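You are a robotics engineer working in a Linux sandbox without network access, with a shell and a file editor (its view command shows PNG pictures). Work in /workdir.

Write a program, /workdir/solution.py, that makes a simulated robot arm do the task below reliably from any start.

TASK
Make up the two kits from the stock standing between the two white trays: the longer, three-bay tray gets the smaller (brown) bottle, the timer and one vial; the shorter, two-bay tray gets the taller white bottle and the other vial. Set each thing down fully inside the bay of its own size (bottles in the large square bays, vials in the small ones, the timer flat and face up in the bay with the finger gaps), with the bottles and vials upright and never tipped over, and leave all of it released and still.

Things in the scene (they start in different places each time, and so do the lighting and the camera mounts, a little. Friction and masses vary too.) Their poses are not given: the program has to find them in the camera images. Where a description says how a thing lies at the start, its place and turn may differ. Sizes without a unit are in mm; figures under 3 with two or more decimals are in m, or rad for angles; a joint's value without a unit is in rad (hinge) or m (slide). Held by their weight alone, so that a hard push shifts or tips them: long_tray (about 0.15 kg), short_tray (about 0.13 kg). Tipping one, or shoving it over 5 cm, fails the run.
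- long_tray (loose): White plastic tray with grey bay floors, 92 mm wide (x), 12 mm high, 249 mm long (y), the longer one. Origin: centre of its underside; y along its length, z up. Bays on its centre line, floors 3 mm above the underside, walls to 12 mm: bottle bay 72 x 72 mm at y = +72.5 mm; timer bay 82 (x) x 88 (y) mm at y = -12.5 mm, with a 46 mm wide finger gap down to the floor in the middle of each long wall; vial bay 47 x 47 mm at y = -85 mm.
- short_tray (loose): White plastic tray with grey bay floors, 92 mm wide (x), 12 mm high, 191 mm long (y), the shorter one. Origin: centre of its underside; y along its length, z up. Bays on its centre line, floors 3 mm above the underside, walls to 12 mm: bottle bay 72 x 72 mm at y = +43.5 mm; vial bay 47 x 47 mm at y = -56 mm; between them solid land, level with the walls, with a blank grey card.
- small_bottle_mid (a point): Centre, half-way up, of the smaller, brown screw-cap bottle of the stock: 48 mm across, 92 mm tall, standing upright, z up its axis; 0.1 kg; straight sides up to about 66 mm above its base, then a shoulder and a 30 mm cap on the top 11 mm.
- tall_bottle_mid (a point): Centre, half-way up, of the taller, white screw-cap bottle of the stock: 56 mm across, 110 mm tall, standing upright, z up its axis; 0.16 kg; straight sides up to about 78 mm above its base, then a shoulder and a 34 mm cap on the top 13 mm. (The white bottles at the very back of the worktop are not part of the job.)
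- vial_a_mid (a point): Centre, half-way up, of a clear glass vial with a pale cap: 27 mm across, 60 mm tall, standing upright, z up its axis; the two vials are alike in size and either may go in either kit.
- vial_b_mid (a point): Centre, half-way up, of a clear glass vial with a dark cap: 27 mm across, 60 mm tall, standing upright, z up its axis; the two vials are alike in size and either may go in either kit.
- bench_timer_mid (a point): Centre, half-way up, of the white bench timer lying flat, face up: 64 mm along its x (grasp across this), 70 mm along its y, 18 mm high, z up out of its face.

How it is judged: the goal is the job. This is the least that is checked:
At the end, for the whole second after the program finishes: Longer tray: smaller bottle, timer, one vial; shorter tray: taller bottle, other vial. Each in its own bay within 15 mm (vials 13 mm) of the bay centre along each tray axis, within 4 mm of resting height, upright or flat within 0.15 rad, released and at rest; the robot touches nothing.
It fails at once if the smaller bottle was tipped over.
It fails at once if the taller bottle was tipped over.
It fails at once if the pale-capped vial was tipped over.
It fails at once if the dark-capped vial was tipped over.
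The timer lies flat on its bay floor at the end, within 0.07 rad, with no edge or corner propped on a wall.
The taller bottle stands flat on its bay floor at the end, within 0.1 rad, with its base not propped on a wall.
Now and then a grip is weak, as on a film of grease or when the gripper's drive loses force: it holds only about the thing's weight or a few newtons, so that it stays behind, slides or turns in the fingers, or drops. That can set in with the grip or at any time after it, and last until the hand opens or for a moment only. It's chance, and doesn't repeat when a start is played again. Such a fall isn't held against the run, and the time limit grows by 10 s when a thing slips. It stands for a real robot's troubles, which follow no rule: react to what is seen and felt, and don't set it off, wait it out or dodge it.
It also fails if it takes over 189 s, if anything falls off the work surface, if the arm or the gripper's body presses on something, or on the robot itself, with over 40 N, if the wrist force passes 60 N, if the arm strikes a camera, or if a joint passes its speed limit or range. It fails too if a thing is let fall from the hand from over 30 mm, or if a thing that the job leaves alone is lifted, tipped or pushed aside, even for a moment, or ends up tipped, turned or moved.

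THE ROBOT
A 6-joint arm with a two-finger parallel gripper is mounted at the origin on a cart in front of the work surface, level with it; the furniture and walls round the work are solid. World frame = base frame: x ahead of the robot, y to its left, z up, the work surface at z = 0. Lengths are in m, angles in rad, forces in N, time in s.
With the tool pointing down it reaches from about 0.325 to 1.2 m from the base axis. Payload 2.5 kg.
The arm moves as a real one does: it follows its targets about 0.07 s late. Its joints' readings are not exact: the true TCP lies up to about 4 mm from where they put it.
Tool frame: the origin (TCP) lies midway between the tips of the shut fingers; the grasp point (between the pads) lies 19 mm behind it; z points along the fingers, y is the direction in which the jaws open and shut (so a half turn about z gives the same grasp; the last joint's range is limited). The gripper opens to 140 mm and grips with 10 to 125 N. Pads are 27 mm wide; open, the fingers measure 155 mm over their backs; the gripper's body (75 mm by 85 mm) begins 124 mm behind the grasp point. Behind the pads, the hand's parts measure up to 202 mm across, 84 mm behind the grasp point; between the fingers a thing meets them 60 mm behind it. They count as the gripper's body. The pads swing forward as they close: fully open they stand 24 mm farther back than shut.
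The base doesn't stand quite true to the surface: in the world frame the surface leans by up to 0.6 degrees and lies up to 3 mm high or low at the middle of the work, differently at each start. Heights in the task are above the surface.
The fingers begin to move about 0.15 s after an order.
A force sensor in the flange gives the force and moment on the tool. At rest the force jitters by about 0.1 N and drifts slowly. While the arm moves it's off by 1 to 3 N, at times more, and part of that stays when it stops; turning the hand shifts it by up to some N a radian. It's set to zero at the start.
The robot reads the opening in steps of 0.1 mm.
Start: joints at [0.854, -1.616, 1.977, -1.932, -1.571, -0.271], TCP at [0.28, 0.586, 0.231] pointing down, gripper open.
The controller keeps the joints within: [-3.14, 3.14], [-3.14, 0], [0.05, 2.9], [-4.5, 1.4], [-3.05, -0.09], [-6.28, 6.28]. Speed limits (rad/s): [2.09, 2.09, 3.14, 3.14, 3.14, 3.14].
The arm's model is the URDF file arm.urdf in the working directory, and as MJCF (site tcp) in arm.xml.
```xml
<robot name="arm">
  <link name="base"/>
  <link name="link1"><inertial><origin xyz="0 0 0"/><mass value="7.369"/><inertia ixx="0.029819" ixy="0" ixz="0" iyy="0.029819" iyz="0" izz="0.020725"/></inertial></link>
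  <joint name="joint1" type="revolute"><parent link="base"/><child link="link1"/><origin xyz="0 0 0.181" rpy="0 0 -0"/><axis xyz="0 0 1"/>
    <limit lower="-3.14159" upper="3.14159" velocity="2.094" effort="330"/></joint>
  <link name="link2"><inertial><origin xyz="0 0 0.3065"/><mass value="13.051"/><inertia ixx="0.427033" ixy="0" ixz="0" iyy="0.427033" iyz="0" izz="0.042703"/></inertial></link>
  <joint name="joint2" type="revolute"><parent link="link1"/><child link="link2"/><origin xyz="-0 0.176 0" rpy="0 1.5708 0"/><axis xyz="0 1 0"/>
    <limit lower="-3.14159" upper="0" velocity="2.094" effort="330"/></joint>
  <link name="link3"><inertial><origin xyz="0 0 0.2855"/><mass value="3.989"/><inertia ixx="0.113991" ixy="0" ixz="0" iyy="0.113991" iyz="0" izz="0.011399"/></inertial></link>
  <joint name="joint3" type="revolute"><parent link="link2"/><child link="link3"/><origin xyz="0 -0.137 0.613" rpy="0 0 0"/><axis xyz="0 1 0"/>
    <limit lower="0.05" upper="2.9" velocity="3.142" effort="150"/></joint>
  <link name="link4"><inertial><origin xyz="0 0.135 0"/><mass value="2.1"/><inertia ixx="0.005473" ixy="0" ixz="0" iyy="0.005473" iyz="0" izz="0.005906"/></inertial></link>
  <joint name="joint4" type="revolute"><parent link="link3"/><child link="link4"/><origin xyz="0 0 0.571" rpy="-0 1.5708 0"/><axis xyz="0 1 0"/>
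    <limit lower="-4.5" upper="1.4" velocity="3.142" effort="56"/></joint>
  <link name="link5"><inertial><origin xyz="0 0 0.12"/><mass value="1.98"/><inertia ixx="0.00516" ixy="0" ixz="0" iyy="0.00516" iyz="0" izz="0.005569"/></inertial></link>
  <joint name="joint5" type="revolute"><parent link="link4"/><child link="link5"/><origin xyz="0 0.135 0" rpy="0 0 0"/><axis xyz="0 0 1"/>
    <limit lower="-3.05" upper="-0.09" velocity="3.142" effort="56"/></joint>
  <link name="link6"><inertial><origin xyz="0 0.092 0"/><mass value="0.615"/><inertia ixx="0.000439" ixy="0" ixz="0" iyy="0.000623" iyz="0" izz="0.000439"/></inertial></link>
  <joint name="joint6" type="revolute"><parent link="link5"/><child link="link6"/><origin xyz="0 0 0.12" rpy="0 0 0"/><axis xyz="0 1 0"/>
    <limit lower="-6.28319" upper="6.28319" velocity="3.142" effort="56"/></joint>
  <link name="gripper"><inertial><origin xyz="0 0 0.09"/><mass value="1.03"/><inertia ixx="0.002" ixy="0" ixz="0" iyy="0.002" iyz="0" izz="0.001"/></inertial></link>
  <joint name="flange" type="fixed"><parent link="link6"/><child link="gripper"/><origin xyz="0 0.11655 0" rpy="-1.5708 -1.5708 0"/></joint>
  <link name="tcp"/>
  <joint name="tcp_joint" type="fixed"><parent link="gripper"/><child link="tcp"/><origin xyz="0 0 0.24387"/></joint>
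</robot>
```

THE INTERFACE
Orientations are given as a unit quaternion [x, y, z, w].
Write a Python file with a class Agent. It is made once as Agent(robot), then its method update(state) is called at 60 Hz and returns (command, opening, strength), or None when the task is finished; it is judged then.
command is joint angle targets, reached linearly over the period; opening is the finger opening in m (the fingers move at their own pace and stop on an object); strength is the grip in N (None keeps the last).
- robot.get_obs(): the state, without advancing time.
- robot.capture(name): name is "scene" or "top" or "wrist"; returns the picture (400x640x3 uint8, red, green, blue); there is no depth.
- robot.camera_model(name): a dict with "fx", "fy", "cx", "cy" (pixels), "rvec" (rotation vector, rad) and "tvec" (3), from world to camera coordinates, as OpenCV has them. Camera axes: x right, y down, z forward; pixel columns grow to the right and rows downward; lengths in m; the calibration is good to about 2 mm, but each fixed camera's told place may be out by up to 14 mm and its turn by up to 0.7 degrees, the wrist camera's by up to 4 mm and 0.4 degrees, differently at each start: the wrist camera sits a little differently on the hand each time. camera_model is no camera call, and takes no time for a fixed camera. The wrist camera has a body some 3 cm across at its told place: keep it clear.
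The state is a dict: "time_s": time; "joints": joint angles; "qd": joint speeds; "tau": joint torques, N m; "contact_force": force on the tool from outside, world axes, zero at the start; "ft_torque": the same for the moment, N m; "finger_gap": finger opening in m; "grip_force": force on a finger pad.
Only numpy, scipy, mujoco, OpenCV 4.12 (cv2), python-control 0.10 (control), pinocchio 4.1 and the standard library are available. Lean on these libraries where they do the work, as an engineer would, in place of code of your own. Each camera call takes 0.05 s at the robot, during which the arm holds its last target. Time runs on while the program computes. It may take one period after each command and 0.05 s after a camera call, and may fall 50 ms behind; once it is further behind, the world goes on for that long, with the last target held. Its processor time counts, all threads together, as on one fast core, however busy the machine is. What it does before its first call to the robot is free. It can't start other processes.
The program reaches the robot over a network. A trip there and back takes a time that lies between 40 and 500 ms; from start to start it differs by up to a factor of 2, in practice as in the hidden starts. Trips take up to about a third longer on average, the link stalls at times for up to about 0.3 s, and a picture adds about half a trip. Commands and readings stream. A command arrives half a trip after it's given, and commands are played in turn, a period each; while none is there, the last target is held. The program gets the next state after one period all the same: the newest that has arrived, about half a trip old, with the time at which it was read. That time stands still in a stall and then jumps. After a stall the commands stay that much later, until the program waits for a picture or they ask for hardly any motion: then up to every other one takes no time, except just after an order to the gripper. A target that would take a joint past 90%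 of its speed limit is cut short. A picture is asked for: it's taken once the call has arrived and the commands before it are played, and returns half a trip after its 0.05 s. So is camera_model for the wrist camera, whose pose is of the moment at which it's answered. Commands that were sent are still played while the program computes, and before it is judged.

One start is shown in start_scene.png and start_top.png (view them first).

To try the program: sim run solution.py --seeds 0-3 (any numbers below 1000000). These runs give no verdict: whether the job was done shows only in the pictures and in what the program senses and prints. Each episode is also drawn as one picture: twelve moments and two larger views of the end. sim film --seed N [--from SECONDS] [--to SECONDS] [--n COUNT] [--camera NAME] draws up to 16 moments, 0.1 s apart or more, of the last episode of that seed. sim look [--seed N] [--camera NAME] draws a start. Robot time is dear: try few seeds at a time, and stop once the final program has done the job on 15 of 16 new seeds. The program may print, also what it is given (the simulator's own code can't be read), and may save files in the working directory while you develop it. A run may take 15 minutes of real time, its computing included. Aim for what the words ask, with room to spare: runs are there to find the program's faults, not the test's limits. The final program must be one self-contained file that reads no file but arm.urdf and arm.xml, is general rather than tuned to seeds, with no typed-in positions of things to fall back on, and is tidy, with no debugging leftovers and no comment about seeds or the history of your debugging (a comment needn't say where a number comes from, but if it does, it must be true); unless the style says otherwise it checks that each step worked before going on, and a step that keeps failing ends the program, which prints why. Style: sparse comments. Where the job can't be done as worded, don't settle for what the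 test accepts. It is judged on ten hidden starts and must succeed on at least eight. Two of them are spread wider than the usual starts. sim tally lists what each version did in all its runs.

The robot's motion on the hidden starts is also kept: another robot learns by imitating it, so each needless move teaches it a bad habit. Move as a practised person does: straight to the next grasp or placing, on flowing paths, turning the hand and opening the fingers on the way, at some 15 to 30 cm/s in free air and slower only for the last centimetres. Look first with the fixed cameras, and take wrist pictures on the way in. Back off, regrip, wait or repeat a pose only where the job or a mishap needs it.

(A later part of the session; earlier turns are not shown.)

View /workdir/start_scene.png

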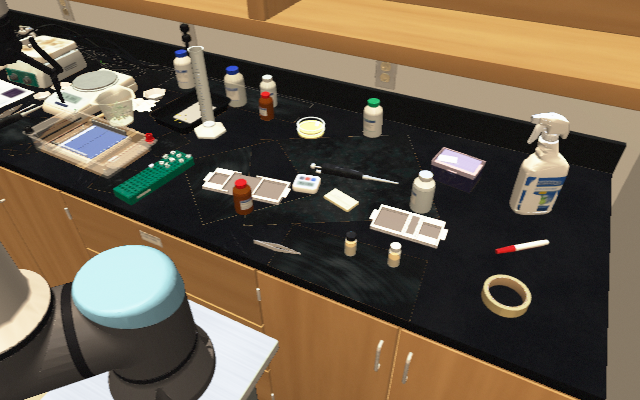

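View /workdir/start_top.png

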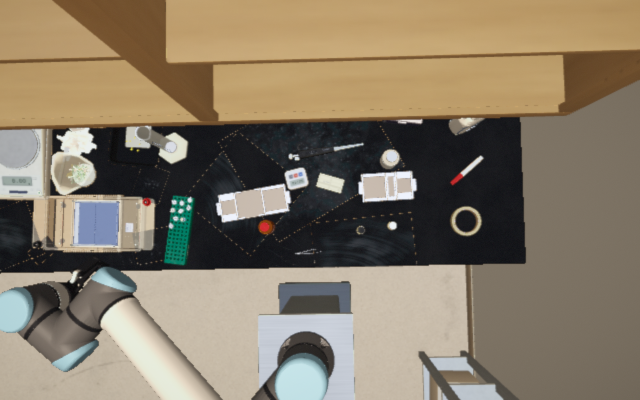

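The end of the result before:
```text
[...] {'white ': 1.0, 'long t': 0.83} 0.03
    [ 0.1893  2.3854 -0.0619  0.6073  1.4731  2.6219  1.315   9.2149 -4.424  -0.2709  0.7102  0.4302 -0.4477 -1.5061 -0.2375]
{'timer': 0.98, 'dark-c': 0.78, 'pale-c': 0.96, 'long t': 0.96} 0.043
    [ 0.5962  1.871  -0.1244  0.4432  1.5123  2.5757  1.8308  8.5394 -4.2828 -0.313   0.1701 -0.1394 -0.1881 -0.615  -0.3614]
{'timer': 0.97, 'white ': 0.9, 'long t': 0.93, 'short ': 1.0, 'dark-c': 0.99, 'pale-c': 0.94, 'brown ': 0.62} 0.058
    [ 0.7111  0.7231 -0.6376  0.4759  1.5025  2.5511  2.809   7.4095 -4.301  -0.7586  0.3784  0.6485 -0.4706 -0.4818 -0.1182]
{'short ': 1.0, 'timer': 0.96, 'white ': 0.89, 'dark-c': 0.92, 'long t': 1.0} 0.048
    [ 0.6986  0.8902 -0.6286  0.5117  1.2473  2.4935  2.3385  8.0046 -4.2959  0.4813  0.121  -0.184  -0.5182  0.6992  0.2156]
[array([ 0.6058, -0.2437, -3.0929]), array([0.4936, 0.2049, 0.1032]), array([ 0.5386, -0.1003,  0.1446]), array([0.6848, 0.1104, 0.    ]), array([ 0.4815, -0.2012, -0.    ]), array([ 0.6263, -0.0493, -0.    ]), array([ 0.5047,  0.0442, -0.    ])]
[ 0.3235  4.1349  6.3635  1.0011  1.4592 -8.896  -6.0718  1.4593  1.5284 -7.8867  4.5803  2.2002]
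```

View /workdir/pics/o_s17528.png

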